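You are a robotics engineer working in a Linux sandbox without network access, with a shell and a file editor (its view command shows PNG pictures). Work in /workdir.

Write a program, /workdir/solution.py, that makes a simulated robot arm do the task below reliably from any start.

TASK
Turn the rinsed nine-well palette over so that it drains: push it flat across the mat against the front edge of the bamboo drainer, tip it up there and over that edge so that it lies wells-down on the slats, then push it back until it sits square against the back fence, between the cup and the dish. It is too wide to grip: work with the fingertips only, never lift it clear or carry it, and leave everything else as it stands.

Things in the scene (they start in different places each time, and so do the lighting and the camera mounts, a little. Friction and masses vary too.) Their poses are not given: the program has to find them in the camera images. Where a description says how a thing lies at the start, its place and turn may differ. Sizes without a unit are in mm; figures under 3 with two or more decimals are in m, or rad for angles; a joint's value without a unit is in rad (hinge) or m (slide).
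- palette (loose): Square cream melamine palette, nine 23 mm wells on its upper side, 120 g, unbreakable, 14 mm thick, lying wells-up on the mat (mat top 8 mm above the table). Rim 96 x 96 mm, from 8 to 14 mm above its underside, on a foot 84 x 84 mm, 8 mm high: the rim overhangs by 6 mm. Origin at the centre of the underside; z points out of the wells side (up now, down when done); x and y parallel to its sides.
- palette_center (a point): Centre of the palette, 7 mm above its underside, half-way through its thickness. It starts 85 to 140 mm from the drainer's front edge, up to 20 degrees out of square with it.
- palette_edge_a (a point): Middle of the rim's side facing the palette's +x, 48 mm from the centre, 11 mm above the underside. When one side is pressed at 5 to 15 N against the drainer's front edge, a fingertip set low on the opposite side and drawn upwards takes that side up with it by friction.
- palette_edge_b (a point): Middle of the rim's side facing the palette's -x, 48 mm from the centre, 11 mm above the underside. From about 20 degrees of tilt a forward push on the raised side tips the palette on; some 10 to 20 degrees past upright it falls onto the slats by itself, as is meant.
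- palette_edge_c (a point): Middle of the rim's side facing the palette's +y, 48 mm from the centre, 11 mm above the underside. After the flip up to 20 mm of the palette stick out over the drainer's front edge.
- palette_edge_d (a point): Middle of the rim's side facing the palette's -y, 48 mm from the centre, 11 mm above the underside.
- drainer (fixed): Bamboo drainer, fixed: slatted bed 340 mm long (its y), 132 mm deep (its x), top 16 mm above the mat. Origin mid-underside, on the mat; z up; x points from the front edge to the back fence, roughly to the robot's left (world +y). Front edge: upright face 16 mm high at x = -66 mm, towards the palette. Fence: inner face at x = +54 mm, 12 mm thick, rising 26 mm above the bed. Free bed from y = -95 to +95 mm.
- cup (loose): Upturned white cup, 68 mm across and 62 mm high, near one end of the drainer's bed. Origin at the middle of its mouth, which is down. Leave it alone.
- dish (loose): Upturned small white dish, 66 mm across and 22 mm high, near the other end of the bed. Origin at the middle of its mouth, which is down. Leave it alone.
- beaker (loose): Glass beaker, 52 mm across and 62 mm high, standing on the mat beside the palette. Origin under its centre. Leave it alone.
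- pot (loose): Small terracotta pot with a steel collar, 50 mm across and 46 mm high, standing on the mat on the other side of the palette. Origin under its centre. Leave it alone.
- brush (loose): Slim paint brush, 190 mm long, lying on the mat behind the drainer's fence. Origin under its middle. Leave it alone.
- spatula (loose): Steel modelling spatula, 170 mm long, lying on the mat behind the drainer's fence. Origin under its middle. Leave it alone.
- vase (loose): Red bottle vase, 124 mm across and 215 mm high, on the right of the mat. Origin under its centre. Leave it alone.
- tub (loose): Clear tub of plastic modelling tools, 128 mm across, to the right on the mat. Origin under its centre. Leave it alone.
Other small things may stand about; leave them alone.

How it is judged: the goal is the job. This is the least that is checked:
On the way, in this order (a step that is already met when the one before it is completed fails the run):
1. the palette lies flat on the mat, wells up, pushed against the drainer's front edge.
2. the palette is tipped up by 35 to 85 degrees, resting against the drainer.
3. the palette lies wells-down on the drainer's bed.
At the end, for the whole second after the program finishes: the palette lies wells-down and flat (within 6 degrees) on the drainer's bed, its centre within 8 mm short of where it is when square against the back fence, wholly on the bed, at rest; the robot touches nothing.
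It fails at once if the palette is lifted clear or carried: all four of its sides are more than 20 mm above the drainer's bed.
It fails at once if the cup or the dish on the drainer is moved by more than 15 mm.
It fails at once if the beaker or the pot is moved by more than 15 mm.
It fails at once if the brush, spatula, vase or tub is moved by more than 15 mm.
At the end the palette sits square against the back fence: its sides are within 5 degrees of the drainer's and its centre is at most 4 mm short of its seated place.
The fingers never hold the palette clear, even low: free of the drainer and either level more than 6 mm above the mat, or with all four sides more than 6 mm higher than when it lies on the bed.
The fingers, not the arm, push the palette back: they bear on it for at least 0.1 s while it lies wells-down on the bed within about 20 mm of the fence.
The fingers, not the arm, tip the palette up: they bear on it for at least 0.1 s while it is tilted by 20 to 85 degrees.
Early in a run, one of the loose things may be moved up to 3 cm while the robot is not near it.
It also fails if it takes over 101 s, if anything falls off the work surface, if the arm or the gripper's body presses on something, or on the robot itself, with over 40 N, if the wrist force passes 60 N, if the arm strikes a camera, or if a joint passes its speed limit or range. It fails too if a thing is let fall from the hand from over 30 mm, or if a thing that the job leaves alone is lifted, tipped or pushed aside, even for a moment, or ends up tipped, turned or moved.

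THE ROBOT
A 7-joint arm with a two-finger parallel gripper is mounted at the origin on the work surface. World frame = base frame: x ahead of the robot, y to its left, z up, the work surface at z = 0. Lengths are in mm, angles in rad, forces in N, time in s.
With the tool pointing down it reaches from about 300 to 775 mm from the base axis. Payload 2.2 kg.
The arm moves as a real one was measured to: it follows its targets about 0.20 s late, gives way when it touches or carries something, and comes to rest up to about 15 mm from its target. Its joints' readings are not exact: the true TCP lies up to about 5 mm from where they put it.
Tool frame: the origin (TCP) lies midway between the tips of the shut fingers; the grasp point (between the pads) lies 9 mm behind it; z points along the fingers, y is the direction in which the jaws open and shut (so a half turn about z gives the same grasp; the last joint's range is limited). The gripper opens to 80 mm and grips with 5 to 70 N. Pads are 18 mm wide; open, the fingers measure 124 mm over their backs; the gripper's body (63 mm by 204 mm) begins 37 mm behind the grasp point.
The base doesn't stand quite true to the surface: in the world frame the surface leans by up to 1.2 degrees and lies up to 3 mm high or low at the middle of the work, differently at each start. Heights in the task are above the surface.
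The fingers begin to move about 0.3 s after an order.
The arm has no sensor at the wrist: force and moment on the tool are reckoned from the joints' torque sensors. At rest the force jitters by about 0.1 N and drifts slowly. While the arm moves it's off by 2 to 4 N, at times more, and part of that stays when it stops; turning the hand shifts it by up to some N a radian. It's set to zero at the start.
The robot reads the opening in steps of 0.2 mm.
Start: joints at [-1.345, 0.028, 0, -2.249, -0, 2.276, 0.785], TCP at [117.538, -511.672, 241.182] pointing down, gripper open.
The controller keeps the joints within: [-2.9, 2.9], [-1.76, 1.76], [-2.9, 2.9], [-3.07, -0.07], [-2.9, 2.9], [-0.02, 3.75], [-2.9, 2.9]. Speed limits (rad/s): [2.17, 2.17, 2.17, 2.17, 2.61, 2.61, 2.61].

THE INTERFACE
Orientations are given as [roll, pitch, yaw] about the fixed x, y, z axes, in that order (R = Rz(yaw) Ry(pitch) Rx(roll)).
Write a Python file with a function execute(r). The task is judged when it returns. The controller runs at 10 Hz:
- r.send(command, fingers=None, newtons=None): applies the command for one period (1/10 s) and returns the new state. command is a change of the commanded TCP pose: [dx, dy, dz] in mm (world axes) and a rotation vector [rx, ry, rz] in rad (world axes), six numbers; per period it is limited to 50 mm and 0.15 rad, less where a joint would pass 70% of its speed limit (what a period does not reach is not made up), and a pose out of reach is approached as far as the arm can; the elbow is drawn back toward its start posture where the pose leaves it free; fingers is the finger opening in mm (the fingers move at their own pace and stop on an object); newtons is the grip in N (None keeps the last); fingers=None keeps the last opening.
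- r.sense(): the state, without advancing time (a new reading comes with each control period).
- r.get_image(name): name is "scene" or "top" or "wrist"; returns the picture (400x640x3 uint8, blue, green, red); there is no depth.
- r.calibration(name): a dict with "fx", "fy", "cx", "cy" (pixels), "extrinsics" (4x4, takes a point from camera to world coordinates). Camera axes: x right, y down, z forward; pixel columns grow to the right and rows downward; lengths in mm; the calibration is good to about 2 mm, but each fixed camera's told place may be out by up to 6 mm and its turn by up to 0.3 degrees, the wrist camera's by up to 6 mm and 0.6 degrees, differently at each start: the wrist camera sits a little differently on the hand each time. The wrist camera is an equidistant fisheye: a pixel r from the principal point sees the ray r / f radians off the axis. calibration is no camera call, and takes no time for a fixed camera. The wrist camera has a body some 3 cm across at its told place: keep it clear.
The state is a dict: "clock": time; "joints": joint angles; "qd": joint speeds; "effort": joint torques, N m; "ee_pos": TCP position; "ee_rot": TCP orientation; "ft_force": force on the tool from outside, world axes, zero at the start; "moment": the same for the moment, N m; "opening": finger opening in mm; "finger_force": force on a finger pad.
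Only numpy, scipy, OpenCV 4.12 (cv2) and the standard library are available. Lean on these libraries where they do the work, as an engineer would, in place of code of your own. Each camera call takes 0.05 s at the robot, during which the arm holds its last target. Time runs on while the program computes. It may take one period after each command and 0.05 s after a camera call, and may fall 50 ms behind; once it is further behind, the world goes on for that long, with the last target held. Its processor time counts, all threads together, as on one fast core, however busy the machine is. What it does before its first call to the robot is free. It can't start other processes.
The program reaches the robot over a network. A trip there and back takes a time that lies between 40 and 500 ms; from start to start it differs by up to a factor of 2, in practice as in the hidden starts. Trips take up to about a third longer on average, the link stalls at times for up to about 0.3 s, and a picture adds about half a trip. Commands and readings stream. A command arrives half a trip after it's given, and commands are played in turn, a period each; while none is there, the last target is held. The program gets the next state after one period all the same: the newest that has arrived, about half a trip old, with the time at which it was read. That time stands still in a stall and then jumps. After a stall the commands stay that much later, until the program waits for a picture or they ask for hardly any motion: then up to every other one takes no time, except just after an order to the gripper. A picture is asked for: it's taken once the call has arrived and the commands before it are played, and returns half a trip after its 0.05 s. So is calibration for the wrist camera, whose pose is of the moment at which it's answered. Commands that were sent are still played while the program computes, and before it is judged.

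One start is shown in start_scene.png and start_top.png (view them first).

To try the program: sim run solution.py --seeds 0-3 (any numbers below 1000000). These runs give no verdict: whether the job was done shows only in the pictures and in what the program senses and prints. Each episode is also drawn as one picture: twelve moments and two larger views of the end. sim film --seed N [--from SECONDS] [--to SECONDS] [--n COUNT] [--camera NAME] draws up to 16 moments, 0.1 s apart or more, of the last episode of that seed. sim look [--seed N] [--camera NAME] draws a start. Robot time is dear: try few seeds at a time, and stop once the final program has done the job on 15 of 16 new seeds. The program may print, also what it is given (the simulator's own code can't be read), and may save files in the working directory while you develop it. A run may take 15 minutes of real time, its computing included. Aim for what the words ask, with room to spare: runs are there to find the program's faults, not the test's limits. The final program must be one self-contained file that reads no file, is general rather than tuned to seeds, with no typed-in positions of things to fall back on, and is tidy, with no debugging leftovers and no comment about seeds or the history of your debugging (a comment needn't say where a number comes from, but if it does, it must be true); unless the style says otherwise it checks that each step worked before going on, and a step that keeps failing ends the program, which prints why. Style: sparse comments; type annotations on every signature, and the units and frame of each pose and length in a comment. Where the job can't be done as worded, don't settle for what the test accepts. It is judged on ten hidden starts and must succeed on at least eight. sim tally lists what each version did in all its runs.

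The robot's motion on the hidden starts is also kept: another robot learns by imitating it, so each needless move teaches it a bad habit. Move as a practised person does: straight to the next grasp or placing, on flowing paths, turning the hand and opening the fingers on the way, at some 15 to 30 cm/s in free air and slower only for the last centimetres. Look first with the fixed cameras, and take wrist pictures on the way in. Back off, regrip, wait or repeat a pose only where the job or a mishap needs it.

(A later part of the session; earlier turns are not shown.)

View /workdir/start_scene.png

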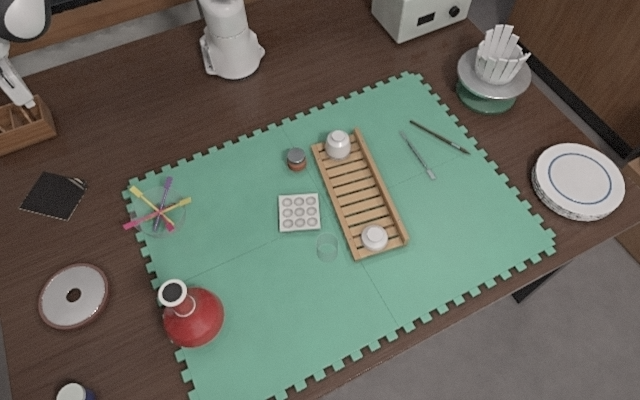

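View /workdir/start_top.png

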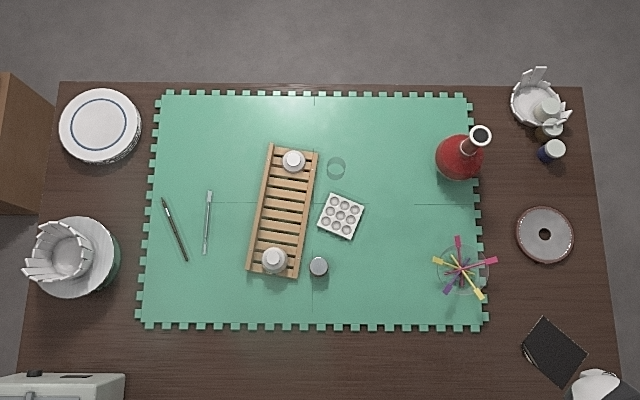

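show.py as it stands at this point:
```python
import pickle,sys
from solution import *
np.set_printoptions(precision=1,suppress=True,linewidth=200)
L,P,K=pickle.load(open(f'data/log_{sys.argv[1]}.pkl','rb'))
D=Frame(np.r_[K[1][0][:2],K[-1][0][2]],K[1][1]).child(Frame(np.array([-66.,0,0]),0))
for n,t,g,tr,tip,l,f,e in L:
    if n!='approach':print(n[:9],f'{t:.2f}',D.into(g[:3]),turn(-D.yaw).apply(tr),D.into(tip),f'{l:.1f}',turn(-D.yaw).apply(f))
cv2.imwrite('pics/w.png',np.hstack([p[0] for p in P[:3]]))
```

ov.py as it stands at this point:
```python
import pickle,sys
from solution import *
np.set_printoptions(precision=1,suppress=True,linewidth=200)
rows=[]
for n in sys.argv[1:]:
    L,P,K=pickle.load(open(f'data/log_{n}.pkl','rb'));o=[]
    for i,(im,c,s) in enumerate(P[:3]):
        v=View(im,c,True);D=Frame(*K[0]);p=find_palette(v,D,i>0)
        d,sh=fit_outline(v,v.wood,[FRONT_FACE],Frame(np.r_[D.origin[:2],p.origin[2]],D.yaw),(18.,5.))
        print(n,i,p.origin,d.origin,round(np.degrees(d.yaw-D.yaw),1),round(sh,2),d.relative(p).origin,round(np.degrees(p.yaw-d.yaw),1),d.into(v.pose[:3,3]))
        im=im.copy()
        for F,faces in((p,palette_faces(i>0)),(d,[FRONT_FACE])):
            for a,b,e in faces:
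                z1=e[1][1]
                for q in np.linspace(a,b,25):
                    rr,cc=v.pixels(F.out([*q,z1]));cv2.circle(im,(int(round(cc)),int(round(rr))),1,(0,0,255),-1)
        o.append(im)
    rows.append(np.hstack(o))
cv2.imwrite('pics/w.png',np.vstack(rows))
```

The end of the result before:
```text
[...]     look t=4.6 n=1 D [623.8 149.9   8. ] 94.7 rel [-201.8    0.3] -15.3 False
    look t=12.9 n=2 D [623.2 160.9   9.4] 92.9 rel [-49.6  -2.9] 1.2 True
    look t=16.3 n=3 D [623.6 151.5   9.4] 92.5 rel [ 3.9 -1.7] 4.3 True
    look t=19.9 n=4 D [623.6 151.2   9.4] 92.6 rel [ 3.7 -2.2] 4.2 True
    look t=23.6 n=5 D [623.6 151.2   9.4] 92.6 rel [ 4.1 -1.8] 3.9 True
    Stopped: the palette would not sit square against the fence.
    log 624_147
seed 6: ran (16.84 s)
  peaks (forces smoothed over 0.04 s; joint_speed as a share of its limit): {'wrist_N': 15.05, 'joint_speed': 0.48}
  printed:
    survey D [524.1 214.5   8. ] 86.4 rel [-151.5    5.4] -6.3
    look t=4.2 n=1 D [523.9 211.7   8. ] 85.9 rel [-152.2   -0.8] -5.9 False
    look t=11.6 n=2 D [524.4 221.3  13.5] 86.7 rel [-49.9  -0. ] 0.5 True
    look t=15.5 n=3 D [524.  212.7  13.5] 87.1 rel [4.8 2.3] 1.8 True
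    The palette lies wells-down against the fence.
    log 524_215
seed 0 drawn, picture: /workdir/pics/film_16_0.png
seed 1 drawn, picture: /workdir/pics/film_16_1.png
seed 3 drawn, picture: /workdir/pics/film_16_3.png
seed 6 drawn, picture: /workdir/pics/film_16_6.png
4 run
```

```bash
cd /workdir; python3 show.py 624_147 | sed -n 1,140p; python3 show.py 524_215 | tail -36;python3 ov.py 624_147 543_134 614_249 524_215
```

View /workdir/pics/w.png

```text
push_to_d 4.67 [-198.7   18.    42. ] [-0.5 -1.1  0.3] [-194.3   26.7   42.5] 0.0 [-0.1  2.2 -0.7]
push_to_d 4.76 [-198.9   16.6   37.2] [-1.  -2.1  0.5] [-194.4   25.7   43.3] 0.0 [ 0.3  2.3 -1. ]
push_to_d 4.88 [-199.1   15.3   28.8] [-1.5 -2.9  0.5] [-194.4   24.7   44. ] 0.0 [ 0.8  2.1 -0.4]
push_to_d 4.97 [-199.2   14.9   18.9] [-2.  -3.7  0.5] [-194.7   24.4   44.2] 0.0 [ 0.8  2.6 -0.8]
push_to_d 5.10 [-199.2   14.8   12. ] [-2.5 -4.4  0.5] [-195.5   23.6   43.7] 0.0 [ 0.   1.3 -0.4]
push_to_d 5.20 [-199.2   14.8    8.6] [-2.9 -5.   0.5] [-196.2   22.6   40.7] 0.0 [ 0.5  1.3 -1.2]
push_to_d 5.28 [-199.2   14.8    6.7] [-3.1 -5.5  0.7] [-196.5   21.8   36.5] 0.0 [ 0.9  1.5 -1.3]
push_to_d 5.39 [-199.2   14.8    4.8] [-3.4 -6.1  0.9] [-197.1   20.8   26.9] 0.0 [-0.8  0.9 -0.7]
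push_to_d 5.49 [-199.2   14.8    2.9] [-3.7 -6.8  0.9] [-197.4   20.2   18.4] 0.0 [-1.1  0.4 -1.5]
push_to_d 5.59 [-199.2   14.8    1. ] [-3.9 -7.4  0.9] [-197.8   19.4   12.3] 0.0 [-0.1 -0.  -1.6]
push_to_d 5.70 [-199.2   14.8   -0.9] [-4.1 -8.   1. ] [-198.4   18.3    8.8] 0.0 [-0.3 -0.  -1.1]
push_to_d 5.78 [-199.2   14.8   -2.8] [-4.2 -8.4  1. ] [-198.8   17.5    7.6] 0.0 [-0.7 -0.5 -0.8]
push_to_d 5.89 [-199.2   14.8   -4.7] [-4.2 -8.7  1. ] [-199.4   16.2    6.5] 0.0 [-0.3  0.  -1.2]
push_to_d 5.98 [-199.2   14.8   -6.6] [-4.2 -8.9  1. ] [-199.8   15.5    5.4] 0.0 [-0.3  0.1 -0.9]
push_to_d 6.08 [-199.2   14.8   -8.5] [-4.1 -9.   1. ] [-199.9   15.     4. ] 2.6 [0.6 1.3 1.3]
push 6.19 [-195.3   13.7    5.5] [-4. -9.  1.] [-200.    14.9    3.7] 6.3 [1.8 4.  5.5]
push 6.29 [-188.8   12.     5.5] [-4.  -9.   0.9] [-200.    14.9    3.6] 7.5 [1.8 4.6 6.7]
push 6.36 [-182.3   10.     5.5] [-3.9 -9.   0.6] [-200.    14.9    3.6] 8.5 [1.8 5.1 7.6]
push 6.50 [-176.7    6.2    5.5] [-3.4 -9.1  0.4] [-199.9   14.6    3.8] 4.1 [0.7 3.7 3.3]
push 6.60 [-170.9    2.7    5.5] [-3.  -9.2  0.3] [-198.5   12.5    5. ] 0.0 [0.2 0.4 0.2]
push 6.69 [-165.    -0.6    5.5] [-2.6 -9.1  0.2] [-194.3   10.     5.9] 0.0 [-0.3  1.5  0. ]
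push 6.80 [-159.    -3.7    5.5] [-2.5 -8.7  0.1] [-186.8    7.2    6.6] 0.0 [-0.9  1.9 -1.6]
push 6.88 [-152.8   -6.6    5.5] [-2.4 -8.2 -0. ] [-181.     4.8    7.2] 1.1 [-1.3  2.  -1.6]
push 6.98 [-146.5   -9.1    5.5] [-2.2 -7.8 -0.2] [-173.2    0.8    7.7] 0.6 [-1.6  1.3 -1.2]
push 7.08 [-140.1  -11.4    5.5] [-2.  -7.5 -0.5] [-167.4   -2.6    7.6] 0.8 [-2.8  2.1 -0.2]
push 7.17 [-133.6  -13.4    5.5] [-1.8 -7.2 -0.7] [-161.7   -5.6    7.7] 0.8 [-2.3  1.3 -1.1]
push 7.30 [-127.   -14.9    5.5] [-1.7 -6.9 -1. ] [-155.    -8.7    7.7] 0.8 [-2.1  2.  -1.7]
push 7.32 [-120.3  -16.     5.5] [-1.5 -6.6 -1.3] [-154.1   -9.1    7.7] 0.8 [-1.9  2.2 -1.8]
push 7.49 [-113.5  -15.8    5.5] [-1.4 -6.3 -1.5] [-143.6  -12.8    7.2] 0.8 [-3.   1.7 -1.9]
push 7.58 [-106.8  -15.4    5.5] [-1.3 -6.  -1.7] [-137.6  -14.6    6.9] 0.8 [-3.2  0.8 -1. ]
push 7.68 [-100.   -15.     5.5] [-1.2 -5.8 -1.9] [-130.9  -16.2    6.4] 0.8 [-1.   0.8 -0.2]
push 7.78 [-96.  -14.8   5.5] [-1.2 -5.5 -2. ] [-124.6  -17.4    6. ] 0.8 [-1.6  1.4 -2. ]
push 7.88 [-94.1 -14.8   5.5] [-1.1 -5.3 -2.1] [-117.3  -18.1    5.6] 0.8 [-1.8  0.6 -1.4]
push 8.00 [-92.1 -14.8   5.5] [-1.1 -5.  -2.1] [-109.9  -19.     5.3] 1.1 [-1.6  1.8 -1.2]
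push 8.07 [-90.2 -14.8   5.5] [-1.1 -4.6 -2.1] [-105.5  -19.5    5.3] 1.2 [-2.3  1.5 -0.5]
push 8.20 [-88.3 -14.8   5.5] [-1.2 -4.1 -2. ] [-99.7 -20.1   5.3] 1.3 [-2.9  1.5 -1.4]
push 8.29 [-86.4 -14.8   5.5] [-1.2 -3.5 -2. ] [-97.4 -20.3   5.3] 3.1 [-3.9  1.8 -0.7]
push 8.40 [-84.4 -14.8   5.5] [-1.3 -2.8 -2. ] [-97.2 -20.3   5.2] 3.3 [-4.1  1.1  0.1]
push 8.47 [-82.5 -14.8   5.5] [-1.3 -2.2 -2. ] [-97.2 -20.3   5.2] 3.6 [-4.6  1.3  0.4]
push 8.58 [-80.6 -14.8   5.5] [-1.1 -1.5 -1.9] [-97.1 -20.2   5.1] 4.8 [-5.1  0.9  1.2]
push 8.69 [-78.7 -14.8   5.5] [-0.8 -0.9 -1.9] [-97.  -20.2   5. ] 5.4 [-5.6  1.1  1.8]
push 8.79 [-76.7 -14.8   5.5] [-0.2 -0.2 -1.8] [-96.9 -20.2   5. ] 5.6 [-6.   1.3  1.9]
tip_over 8.89 [-76.6 -14.8   7.1] [-0.2 -0.2 -1.8] [-96.8 -20.2   5. ] 5.9 [-6.5  1.5  1.9]
tip_over 8.99 [-77.2 -14.8  11.7] [-0.2 -0.2 -1.8] [-96.7 -20.2   5. ] 6.5 [-7.3  1.9  2.1]
tip_over 9.10 [-77.8 -14.8  17. ] [-0.2 -0.2 -1.8] [-96.5 -20.2   4.9] 7.4 [-8.   2.3  2.2]
tip_over 9.20 [-78.4 -14.8  22.5] [-0.2 -0.2 -1.8] [-96.4 -20.2   4.9] 7.4 [-8.4  2.6  1.3]
tip_over 9.28 [-78.4 -14.8  28.1] [-0.2 -0.2 -1.8] [-96.4 -20.2   5. ] 7.2 [-8.2  2.6 -0. ]
tip_over 9.38 [-77.6 -14.8  33.6] [-0.2 -0.2 -1.8] [-96.2 -19.7   5.2] 7.1 [-7.4  3.3 -2.4]
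tip_over 9.49 [-75.7 -14.8  38.8] [-0.2 -0.2 -1.8] [-95.9 -18.6   5.8] 6.2 [-6.9  3.7 -2.8]
tip_over 9.56 [-73.2 -14.8  43.7] [-0.2 -0.2 -1.8] [-95.8 -18.4   7.1] 6.0 [-7.2  3.5 -2.4]
tip_over 9.69 [-70.1 -14.8  48.4] [-0.2 -0.2 -1.8] [-96.  -19.   12.7] 6.1 [-6.8  4.  -2.1]
tip_over 9.78 [-66.6 -14.8  52.8] [-0.2 -0.2 -1.8] [-95.8 -19.5  18.1] 6.1 [-7.   3.6 -2.2]
tip_over 9.90 [-62.5 -14.8  56.9] [-0.2 -0.2 -1.8] [-95.  -20.   25.7] 6.4 [-8.1  4.1 -1. ]
tip_over 9.99 [-58.1 -14.8  60.6] [-0.2 -0.2 -1.8] [-93.9 -20.3  31.7] 6.6 [-7.9  4.   0.2]
tip_over 10.09 [-53.4 -14.8  64.2] [-0.2 -0.2 -1.8] [-90.9 -20.7  37.7] 4.1 [-5.3  2.7 -1.1]
tip_over 10.20 [-48.9 -14.8  68.2] [-0.2 -0.2 -1.8] [-84.3 -21.8  43.7] 10.1 [-10.4   4.7   1.8]
tip_over 10.30 [-43.9 -14.8  71.6] [-0.2 -0.2 -1.8] [-81.3 -21.9  49.2] 7.1 [-8.5  4.2  0.9]
tip_over 10.39 [-38.5 -14.8  74.3] [-0.2 -0.2 -1.8] [-78.2 -21.8  53.8] 7.4 [-7.7  4.4  0.3]
tip_over 10.49 [-32.9 -14.8  76.6] [-0.2 -0.2 -1.8] [-74.2 -21.8  58.7] 7.9 [-7.8  5.7  3.2]
tip_over 10.59 [-27.1 -14.8  78.5] [-0.2 -0.2 -1.8] [-69.4 -22.1  63.7] 8.5 [-7.   4.7  3.3]
tip_over 10.70 [-21.2 -14.8  80. ] [-0.2 -0.2 -1.8] [-62.8 -22.5  69.4] 10.5 [-9.2  4.7  4.8]
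tip_over 10.80 [-15.2 -14.8  81.2] [-0.2 -0.2 -1.8] [-56.2 -22.6  74.8] 10.4 [-8.2  5.1  6.9]
tip_over 10.89 [ -9.1 -14.8  82. ] [-0.2 -0.2 -1.8] [-49.4 -22.6  79.4] 10.6 [-7.   5.3  7.6]
tip_over 10.98 [ -3.1 -14.8  82.8] [-0.2 -0.2 -1.8] [-42.  -22.4  83.3] 10.9 [-6.1  5.   8. ]
tip_over 11.08 [  3.1 -14.8  83.2] [-0.2 -0.2 -1.8] [-33.5 -22.1  86.7] 10.9 [-5.   4.4  8.3]
tip_over 11.18 [  9.3 -14.8  83. ] [-0.2 -0.2 -1.8] [-25.1 -21.8  89.1] 10.7 [-4.  5.  9.]
tip_over 11.30 [ 15.6 -14.8  82.2] [-0.2 -0.2 -1.8] [-13.5 -21.1  91.1] 10.3 [-3.6  5.5  7.4]
tip_over 11.38 [ 21.  -14.8  81.2] [-0.2 -0.2 -1.8] [ -7.2 -20.4  91.5] 10.4 [-1.9  4.5  8.7]
tip_over 11.49 [ 23.1 -14.8  81. ] [-0.2 -0.2 -1.8] [  0.2 -19.8  91.8] 8.0 [-1.   0.7  5.1]
tip_over 11.60 [ 23.  -14.8  83.2] [-0.2 -0.2 -1.8] [  6.4 -19.2  91.8] 4.1 [-0.9 -0.6  2.6]
tip_over 11.68 [ 21.8 -14.8  89.8] [-0.2 -0.2 -1.8] [ 11.8 -18.1  91.1] 3.2 [-0.8 -0.6  1.2]
tip_over 11.80 [ 16.4 -14.8  99.5] [-0.2 -0.2 -1.8] [ 21.  -15.9  88.4] 2.5 [-0.1 -0.1  0.6]
tip_over 11.87 [  3.9 -14.8 108.5] [-0.2 -0.2 -1.8] [ 25.3 -14.8  86.6] 2.0 [ 0.5 -0.4 -0.5]
tip_over 12.00 [-15.7 -14.8 108.6] [-0.2 -0.2 -1.8] [ 28.9 -13.7  84.7] 1.2 [ 0.9 -0.3 -0.9]
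tip_over 12.09 [-30.4 -14.8  95.5] [-0.2 -0.2 -1.8] [ 27.8 -14.   85. ] 2.4 [ 0.9  0.7 -0.2]
tip_over 12.17 [-35.9 -14.8  80.9] [-0.2 -0.2 -1.8] [ 25.8 -14.7  86.3] 0.0 [ 0.5  0.5 -2.9]
tip_over 12.30 [-37.5 -14.8  69.9] [-0.2 -0.2 -1.8] [ 14.5 -17.2  91.8] 0.0 [ 1.1  1.6 -2.1]
tip_over 12.40 [-37.9 -14.8  63.2] [-0.2 -0.2 -1.8] [ -0.7 -18.6  96.3] 0.0 [0.3 1.4 0.4]
tip_over 12.50 [-37.9 -14.8  61. ] [-0.2 -0.2 -1.8] [-21.9 -19.1  96. ] 0.0 [-0.4  1.1 -1. ]
push_to_f 12.99 [-37.9 -13.8  59.1] [ 0.6 -0.8 -1.4] [-42.2  -9.7  57.9] 0.0 [-0.2  1.1 -3. ]
push_to_f 13.14 [-37.8 -11.1  53.2] [ 1.1 -1.4 -1. ] [-41.1  -9.9  57.6] 0.0 [-0.3  1.4 -2.4]
push_to_f 13.22 [-37.6  -6.8  43.2] [ 1.5 -1.9 -0.9] [-41.1 -10.   57.7] 0.0 [-0.5  1.3 -2.1]
push_to_f 13.33 [-36.5  -2.7  31.4] [ 1.9 -2.2 -1. ] [-41.1 -10.   57.7] 0.0 [-0.4  1.6 -2.4]
push_to_f 13.40 [-33.   -1.2  24.1] [ 2.3 -2.5 -1.1] [-41.1 -10.1  57.5] 0.0 [-0.5  1.2 -2. ]
push_to_f 13.54 [-29.1  -1.1  23. ] [ 2.6 -2.8 -1.2] [-40.6  -9.8  53.5] 0.0 [ 0.3  0.6 -0.9]
push 13.62 [-24.8  -1.2  23. ] [ 3.  -2.9 -1.3] [-40.1  -8.2  47.6] 0.0 [-0.3  0.2 -1.3]
push 13.73 [-17.9  -1.1  23. ] [ 3.3 -3.  -1.3] [-38.4  -4.5  35.4] 0.0 [-1.5  2.2 -1.8]
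push 13.84 [-10.9  -0.9  23. ] [ 3.4 -3.  -1.2] [-35.2  -2.1  25.7] 0.0 [-1.   1.2 -1.3]
push 13.94 [-4.  -0.8 23. ] [ 3.6 -2.9 -1.2] [-30.9  -1.6  21.2] 0.0 [-0.1  1.5 -1.3]
push 14.04 [ 3.  -0.6 23. ] [ 3.6 -2.8 -0.9] [-26.2  -2.2  20.4] 0.5 [-1.1  1.5 -1.6]
push 14.14 [10.  -0.5 23. ] [ 3.6 -2.7 -0.6] [-20.4  -2.9  20.8] 0.5 [-1.1  2.2 -1.7]
push 14.21 [16.9 -0.5 23. ] [ 3.6 -2.5 -0.3] [-15.8  -3.3  21.1] 0.5 [-1.2  0.9 -1. ]
push 14.31 [23.9 -0.5 23. ] [ 3.6 -2.2 -0.1] [-8.5 -3.7 21.5] 0.5 [-1.4  1.2 -2.8]
push 14.42 [30.8 -0.6 23. ] [ 3.6 -1.9  0.1] [-0.3 -3.9 22. ] 0.5 [-3.2  0.7 -2.1]
push 14.54 [35.1 -0.7 23. ] [ 3.6 -1.5  0.2] [ 8.8 -3.9 22.5] 0.5 [-0.6  2.5 -2. ]
push 14.62 [37.  -0.8 23. ] [ 3.6 -1.1  0.3] [14.6 -3.9 22.9] 0.5 [-1.5  2.7 -2.7]
push 14.72 [38.9 -0.8 23. ] [ 3.7 -0.7  0.3] [21.2 -3.9 23.3] 1.3 [-1.1  2.6 -0.3]
push 14.83 [40.8 -0.9 23. ] [ 3.7 -0.3  0.2] [27.3 -4.  23.8] 4.9 [-5.8  3.   1.4]
push 14.93 [42.8 -0.9 23. ] [3.7 0.1 0.1] [28.8 -4.4 24.1] 5.4 [-5.6  3.3  2.5]
push 14.93 [44.7 -1.  23. ] [3.7 0.6 0. ] [28.8 -4.4 24.1] 5.1 [-5.3  3.1  2.5]
back_off 14.93 [42.5 -1.2 23.1] [3.7 0.6 0. ] [28.8 -4.4 24.1] 5.1 [-5.3  3.1  2.5]
back_off 15.23 [35.8 -1.8 23.3] [3.7 0.6 0. ] [29.4 -4.5 24.3] 5.6 [-7.3  3.2  2.7]
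back_off 15.33 [24.6 -2.7 24.5] [3.7 0.6 0. ] [29.7 -4.6 24.3] 6.0 [-7.3  3.2  2.6]
back_off 15.43 [12.9 -3.7 33.8] [3.7 0.6 0. ] [29.7 -4.6 24.3] 6.3 [-7.8  3.1  2.6]
back_off 15.53 [ 9.3 -3.8 49. ] [3.7 0.6 0. ] [29.8 -4.6 24.4] 6.6 [-7.7  3.1  2.5]
back_off 15.62 [ 7.9 -3.7 60.2] [3.7 0.6 0. ] [29.7 -4.6 24.3] 6.0 [-6.1  2.8  2.9]
back_off 15.73 [ 7.1 -3.7 66.9] [3.7 0.6 0. ] [29.1 -4.7 24.4] 3.7 [-1.3  1.9  2.5]
back_off 15.82 [ 6.9 -3.7 69.1] [3.7 0.6 0. ] [27.7 -4.9 24.6] 0.0 [-1.2  0.6 -0.7]
push_to_f 16.42 [ 6.8 -3.7 67.3] [3.5 1.7 0. ] [  9.5 -12.1  65. ] 0.0 [-1.   1.6 -0.5]
push_to_f 16.52 [ 6.8 -3.8 61.9] [ 3.2  2.7 -0. ] [  9.6 -10.9  64.4] 0.0 [-0.9  1.6 -1.1]
push_to_f 16.62 [ 6.8 -4.  52.9] [ 2.9  3.5 -0.1] [ 9.6 -9.8 63.4] 0.0 [-0.7  1.8 -1.7]
push_to_f 16.70 [ 7.  -4.1 40.6] [ 2.7  4.2 -0.1] [ 9.7 -9.1 62.9] 0.0 [-0.8  1.8 -1.4]
push_to_f 16.82 [ 8.1 -4.2 29.9] [ 2.4  4.9 -0.1] [ 9.8 -7.5 61.5] 0.0 [-0.9  2.3 -1.8]
push_to_f 16.90 [11.6 -4.1 23.8] [ 2.2  5.3 -0.1] [ 9.9 -5.5 59.6] 0.0 [-0.   1.8 -0.6]
push_to_f 17.00 [15. -4. 23.] [ 1.8  5.5 -0.2] [10.1 -2.5 55.8] 0.0 [ 0.1  1.1 -0.3]
push 17.11 [17.8 -3.8 23. ] [ 1.4  5.4 -0.2] [10.4  0.5 48.3] 0.0 [-0.7  0.2  0.7]
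push 17.21 [22.9 -3.7 23. ] [ 1.   4.8 -0.1] [10.5  2.7 38.6] 0.0 [ 0.   0.4 -0.7]
push 17.32 [25.1  0.4 23. ] [ 0.6  4.  -0.2] [11.   4.9 27.9] 0.0 [-0.8  1.3 -0.9]
push 17.38 [26.6  2.7 23. ] [ 0.5  2.9 -0.3] [12.   5.7 24.3] 0.0 [ 0.3  2.6 -0.8]
push 17.51 [28.6  2.6 23. ] [ 0.5  1.8 -0.4] [15.2  6.3 21.5] 0.0 [-0.9  1.3 -1.8]
push 17.62 [30.5  2.6 23. ] [ 0.5  0.5 -0.2] [18.4  5.4 21.9] 0.0 [-0.4  1.1 -1.2]
push 17.73 [32.4  2.5 23. ] [ 1.4 -0.  -0. ] [21.3  4.  22.7] 0.0 [-0.4  0.6 -0.8]
push 17.81 [34.3  2.4 23. ] [ 1.9 -0.4 -0. ] [23.3  3.6 22.9] 0.1 [-0.5  0.9 -1. ]
push 17.92 [36.3  2.3 23. ] [ 2.2 -0.6 -0. ] [24.5  3.3 23.1] 1.6 [-1.4  0.9  0. ]
push 18.01 [38.2  2.3 23. ] [ 2.4 -0.7 -0. ] [24.9  3.2 23.2] 1.4 [-1.6  0.9 -0.1]
push 18.12 [40.1  2.2 23. ] [ 2.6 -0.9 -0. ] [26.1  3.2 23.4] 2.5 [-3.3  1.1  1.1]
push 18.21 [42.   2.1 23. ] [ 2.7 -0.9 -0.1] [27.   3.  23.5] 3.7 [-5.3  0.8  2. ]
push 18.32 [44.   2.1 23. ] [ 2.8 -1.  -0.2] [27.4  2.9 23.6] 4.0 [-6.   0.6  2.3]
push 18.38 [45.9  2.  23. ] [ 3.2 -1.  -0.2] [27.7  2.8 23.7] 4.5 [-6.9  0.4  2.9]
push 18.50 [47.8  1.9 23. ] [ 3.8 -1.  -0.3] [28.3  2.7 23.8] 5.6 [-8.2  0.9  2.9]
push 18.62 [49.7  1.8 23. ] [ 4.5 -1.1 -0.4] [28.8  2.6 23.9] 6.5 [-8.4  0.8  3.5]
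back_off 18.71 [47.9  1.9 23. ] [ 4.5 -1.1 -0.4] [29.3  2.5 24. ] 7.2 [-8.8  1.6  3.7]
back_off 18.82 [42.2  2.1 23.2] [ 4.5 -1.1 -0.4] [29.8  2.4 24.1] 8.7 [-10.    1.7   3.6]
back_off 18.92 [32.8  2.5 23.7] [ 4.5 -1.1 -0.4] [29.9  2.4 24.1] 9.3 [-10.9   2.1   4.3]
back_off 19.01 [20.   2.9 26.4] [ 4.5 -1.1 -0.4] [29.9  2.4 24.1] 9.2 [-10.8   2.1   3.8]
back_off 19.12 [11.2  3.2 39.1] [ 4.5 -1.1 -0.4] [29.8  2.4 24.1] 8.0 [-8.5  1.9  3.8]
back_off 19.23 [ 8.8  3.3 52.1] [ 4.5 -1.1 -0.4] [29.5  2.4 24.1] 6.1 [-5.6  1.8  3.3]
back_off 19.32 [ 7.7  3.4 61.4] [ 4.5 -1.1 -0.4] [29.   2.3 24.2] 3.3 [-1.4  1.6  2.5]
back_off 19.42 [ 7.1  3.4 67. ] [ 4.5 -1.1 -0.4] [26.9  1.9 24.6] 0.0 [-0.7  0.8 -1.4]
back_off 19.52 [ 6.9  3.4 68.9] [ 4.5 -1.1 -0.4] [20.8 -0.  28.4] 0.0 [-1.1  0.9 -2.5]
tip_over 11.23 [-31.1  -6.2  61. ] [ 3.  -3.4 -1.6] [-15.1 -18.7  91.9] 0.0 [-1.4  2.2  2.1]
push_to_f 11.65 [-31.6  -5.9  59. ] [ 3.4 -2.9 -1.6] [-31.4  -8.6  60. ] 0.0 [-1.3  3.2  0.3]
push_to_f 11.76 [-33.3  -5.1  53.1] [ 3.5 -2.7 -1.5] [-30.   -8.1  58.7] 0.0 [-0.7  2.9  1.2]
push_to_f 11.86 [-35.7  -3.8  43.2] [ 3.3 -2.4 -1.4] [-29.9  -8.2  58.7] 0.0 [-1.5  3.1  1.6]
push_to_f 11.96 [-37.2  -2.5  31.4] [ 3.1 -2.1 -1.3] [-30.   -8.4  57.8] 0.0 [-1.2  3.   1.3]
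push_to_f 12.07 [-34.5  -1.9  24. ] [ 2.9 -1.8 -1.2] [-30.9  -7.7  53.6] 0.0 [-0.9  4.1  2.1]
push_to_f 12.17 [-30.7  -1.8  23. ] [ 2.6 -1.5 -1.1] [-32.7  -6.   45.9] 0.0 [-1.3  3.5  0.8]
push 12.22 [-26.5  -1.7  23. ] [ 2.4 -1.3 -1. ] [-33.7  -4.9  40.2] 0.0 [-1.6  3.8  1.5]
push 12.22 [-19.5  -1.5  23. ] [ 2.1 -1.2 -0.9] [-33.7  -4.9  40.2] 0.0 [-1.6  3.8  1.5]
push 12.47 [-12.6  -1.3  23. ] [ 1.8 -1.  -0.9] [-31.3   0.   22. ] 0.0 [-1.   3.2  1.9]
push 12.55 [-5.6 -1.  23. ] [ 1.9 -1.2 -0.7] [-28.7   0.9  20.8] 0.0 [-1.9  2.   2. ]
push 12.67 [ 1.4 -0.8 23. ] [ 1.9 -1.6 -0.5] [-24.8   1.3  21.3] 0.1 [-2.6  3.2  0.2]
push 12.76 [ 8.4 -0.6 23. ] [ 1.9 -1.9 -0.3] [-21.2   1.5  21.8] 0.6 [-2.8  2.2 -0.1]
push 12.87 [15.4 -0.4 23. ] [ 1.9 -2.3 -0.1] [-15.5   2.   22.5] 0.4 [-0.8  3.7 -0.3]
push 12.96 [22.4 -0.2 23. ] [ 1.9 -2.7 -0.1] [-9.5  1.9 23.6] 1.3 [-2.3  2.4  0.9]
push 13.07 [29.4 -0.1 23. ] [ 1.9 -3.1 -0.1] [-1.8  2.  24.9] 0.6 [-2.5  2.5 -1.3]
push 13.16 [33.6  0.  23. ] [ 1.9 -3.4 -0.4] [ 5.4  2.5 25. ] 0.8 [-1.8  2.7 -0. ]
push 13.27 [35.5  0.  23. ] [ 1.9 -3.8 -0.6] [13.7  2.6 25. ] 0.9 [-2.9  3.1  0.9]
push 13.37 [37.5  0.1 23. ] [ 1.9 -4.2 -0.8] [20.8  2.7 25.1] 1.1 [-2.5  3.6  0.8]
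push 13.47 [39.4  0.1 23. ] [ 1.9 -4.5 -1.1] [26.6  2.5 25.1] 1.3 [-2.3  3.3  0.7]
push 13.57 [41.3  0.1 23. ] [ 1.9 -4.8 -1.3] [30.2  2.1 25. ] 1.5 [-3.8  3.4  1.6]
push 13.66 [43.2  0.1 23. ] [ 2.  -5.1 -1.6] [31.7  1.6 25. ] 1.6 [-4.1  3.9  2.2]
push 13.77 [45.2  0.2 23. ] [ 2.  -5.3 -1.8] [32.8  1.  24.9] 1.7 [-3.9  3.6  2. ]
push 13.86 [47.1  0.2 23. ] [ 2.  -5.4 -2.1] [33.3  0.9 24.8] 4.1 [-6.8  4.4  3.4]
push 13.97 [49.   0.2 23. ] [ 2.  -5.5 -2.3] [33.4  0.9 24.8] 4.5 [-7.3  4.5  3. ]
push 14.07 [50.9  0.2 23. ] [ 2.3 -5.6 -2.5] [33.4  0.9 24.8] 5.2 [-7.7  4.8  3.4]
push 14.17 [52.9  0.3 23. ] [ 2.7 -5.7 -2.7] [33.5  0.9 24.8] 6.2 [-8.8  5.1  4. ]
back_off 14.26 [51.   0.3 23.1] [ 2.7 -5.7 -2.7] [33.6  0.9 24.8] 7.2 [-9.5  5.3  4. ]
back_off 14.36 [45.5  0.4 23.4] [ 2.7 -5.7 -2.7] [33.7  0.9 24.8] 8.3 [-10.5   5.2   4.4]
back_off 14.46 [36.2  0.5 24.1] [ 2.7 -5.7 -2.7] [33.7  1.  24.8] 8.6 [-10.3   5.4   4.6]
back_off 14.57 [23.8  0.6 27.4] [ 2.7 -5.7 -2.7] [33.7  0.9 24.8] 7.5 [-9.3  5.4  4.6]
back_off 14.59 [15.7  0.6 40.5] [ 2.7 -5.7 -2.7] [33.6  0.9 24.8] 7.1 [-8.8  5.4  4.5]
back_off 14.59 [13.4  0.6 53.2] [ 2.7 -5.7 -2.7] [33.6  0.9 24.8] 7.1 [-8.8  5.4  4.5]
back_off 14.87 [12.3  0.6 62.4] [ 2.7 -5.7 -2.7] [30.5 -0.4 24.7] 0.0 [-0.4  4.1  2. ]
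back_off 14.97 [11.7  0.6 68. ] [ 2.7 -5.7 -2.7] [27.2 -1.8 24.7] 0.0 [-0.1  3.3  1.2]
back_off 15.06 [11.5  0.6 69.8] [ 2.7 -5.7 -2.7] [24.7 -3.  25. ] 0.0 [-0.7  3.3  0.2]
624_147 0 [639.9 -51.3  14.4] [623.8 149.9  14.4] 2.2 0.87 [-201.8    0.3    0. ] -15.3 [-282.7  -45.1  144.7]
624_147 1 [628.6 111.6   8.3] [623.3 160.9   8.3] 0.4 0.53 [-49.6  -2.9   0. ] 1.2 [-111.7  -92.3  163.5]
624_147 2 [625.1 155.4  18.8] [623.8 151.5  18.8] 0.1 0.6 [ 3.9 -1.5  0. ] 4.3 [-53.  -87.6 145.9]
543_134 0 [486.2 -21.7  16.1] [542.  131.3  16.1] 0.4 0.74 [-161.8   18.     0. ] 9.8 [-211.3  -55.7  144.7]
543_134 1 [512.6  97.4  12.9] [544.  139.7  12.9] 0.6 0.38 [-48.4  20.8   0. ] 0.5 [-102.3  -43.9  162.9]
543_134 2 [533.9 141.6  21.1] [542.5 133.1  21.1] 1.1 0.54 [ 6.4 10.3  0. ] 0.3 [-54.9 -67.4 140.5]
614_249 0 [661.8  65.9  14.5] [614.5 247.6  14.5] -0.2 0.91 [-187.6   -7.6    0. ] -2.8 [-253.6  -67.7  143.5]
614_249 1 [624.7 211.2  10.2] [611.3 261.3  10.2] 1.0 0.5 [-51.8  -1.4   0. ] 0.8 [-115.6  -76.5  167.4]
614_249 2 [620.6 259.   17.3] [613.8 250.8  17.3] 1.2 0.59 [ 6.4 -8.5  0. ] 0.1 [-55.5 -86.7 145.9]
524_215 0 [513.9  59.9  21.6] [523.9 211.7  21.6] -0.5 0.94 [-152.2   -0.8    0. ] -5.9 [-222.1  -56.4  141. ]
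524_215 1 [521.6 171.5  18.3] [524.5 221.3  18.3] 0.3 0.51 [-49.9   0.    0. ] 0.4 [-104.5  -87.8  162.2]
524_215 2 [521.9 217.6  19.3] [524.  212.7  19.3] 0.6 0.53 [4.8 2.3 0. ] 1.9 [-49.5 -85.5 142.9]
```

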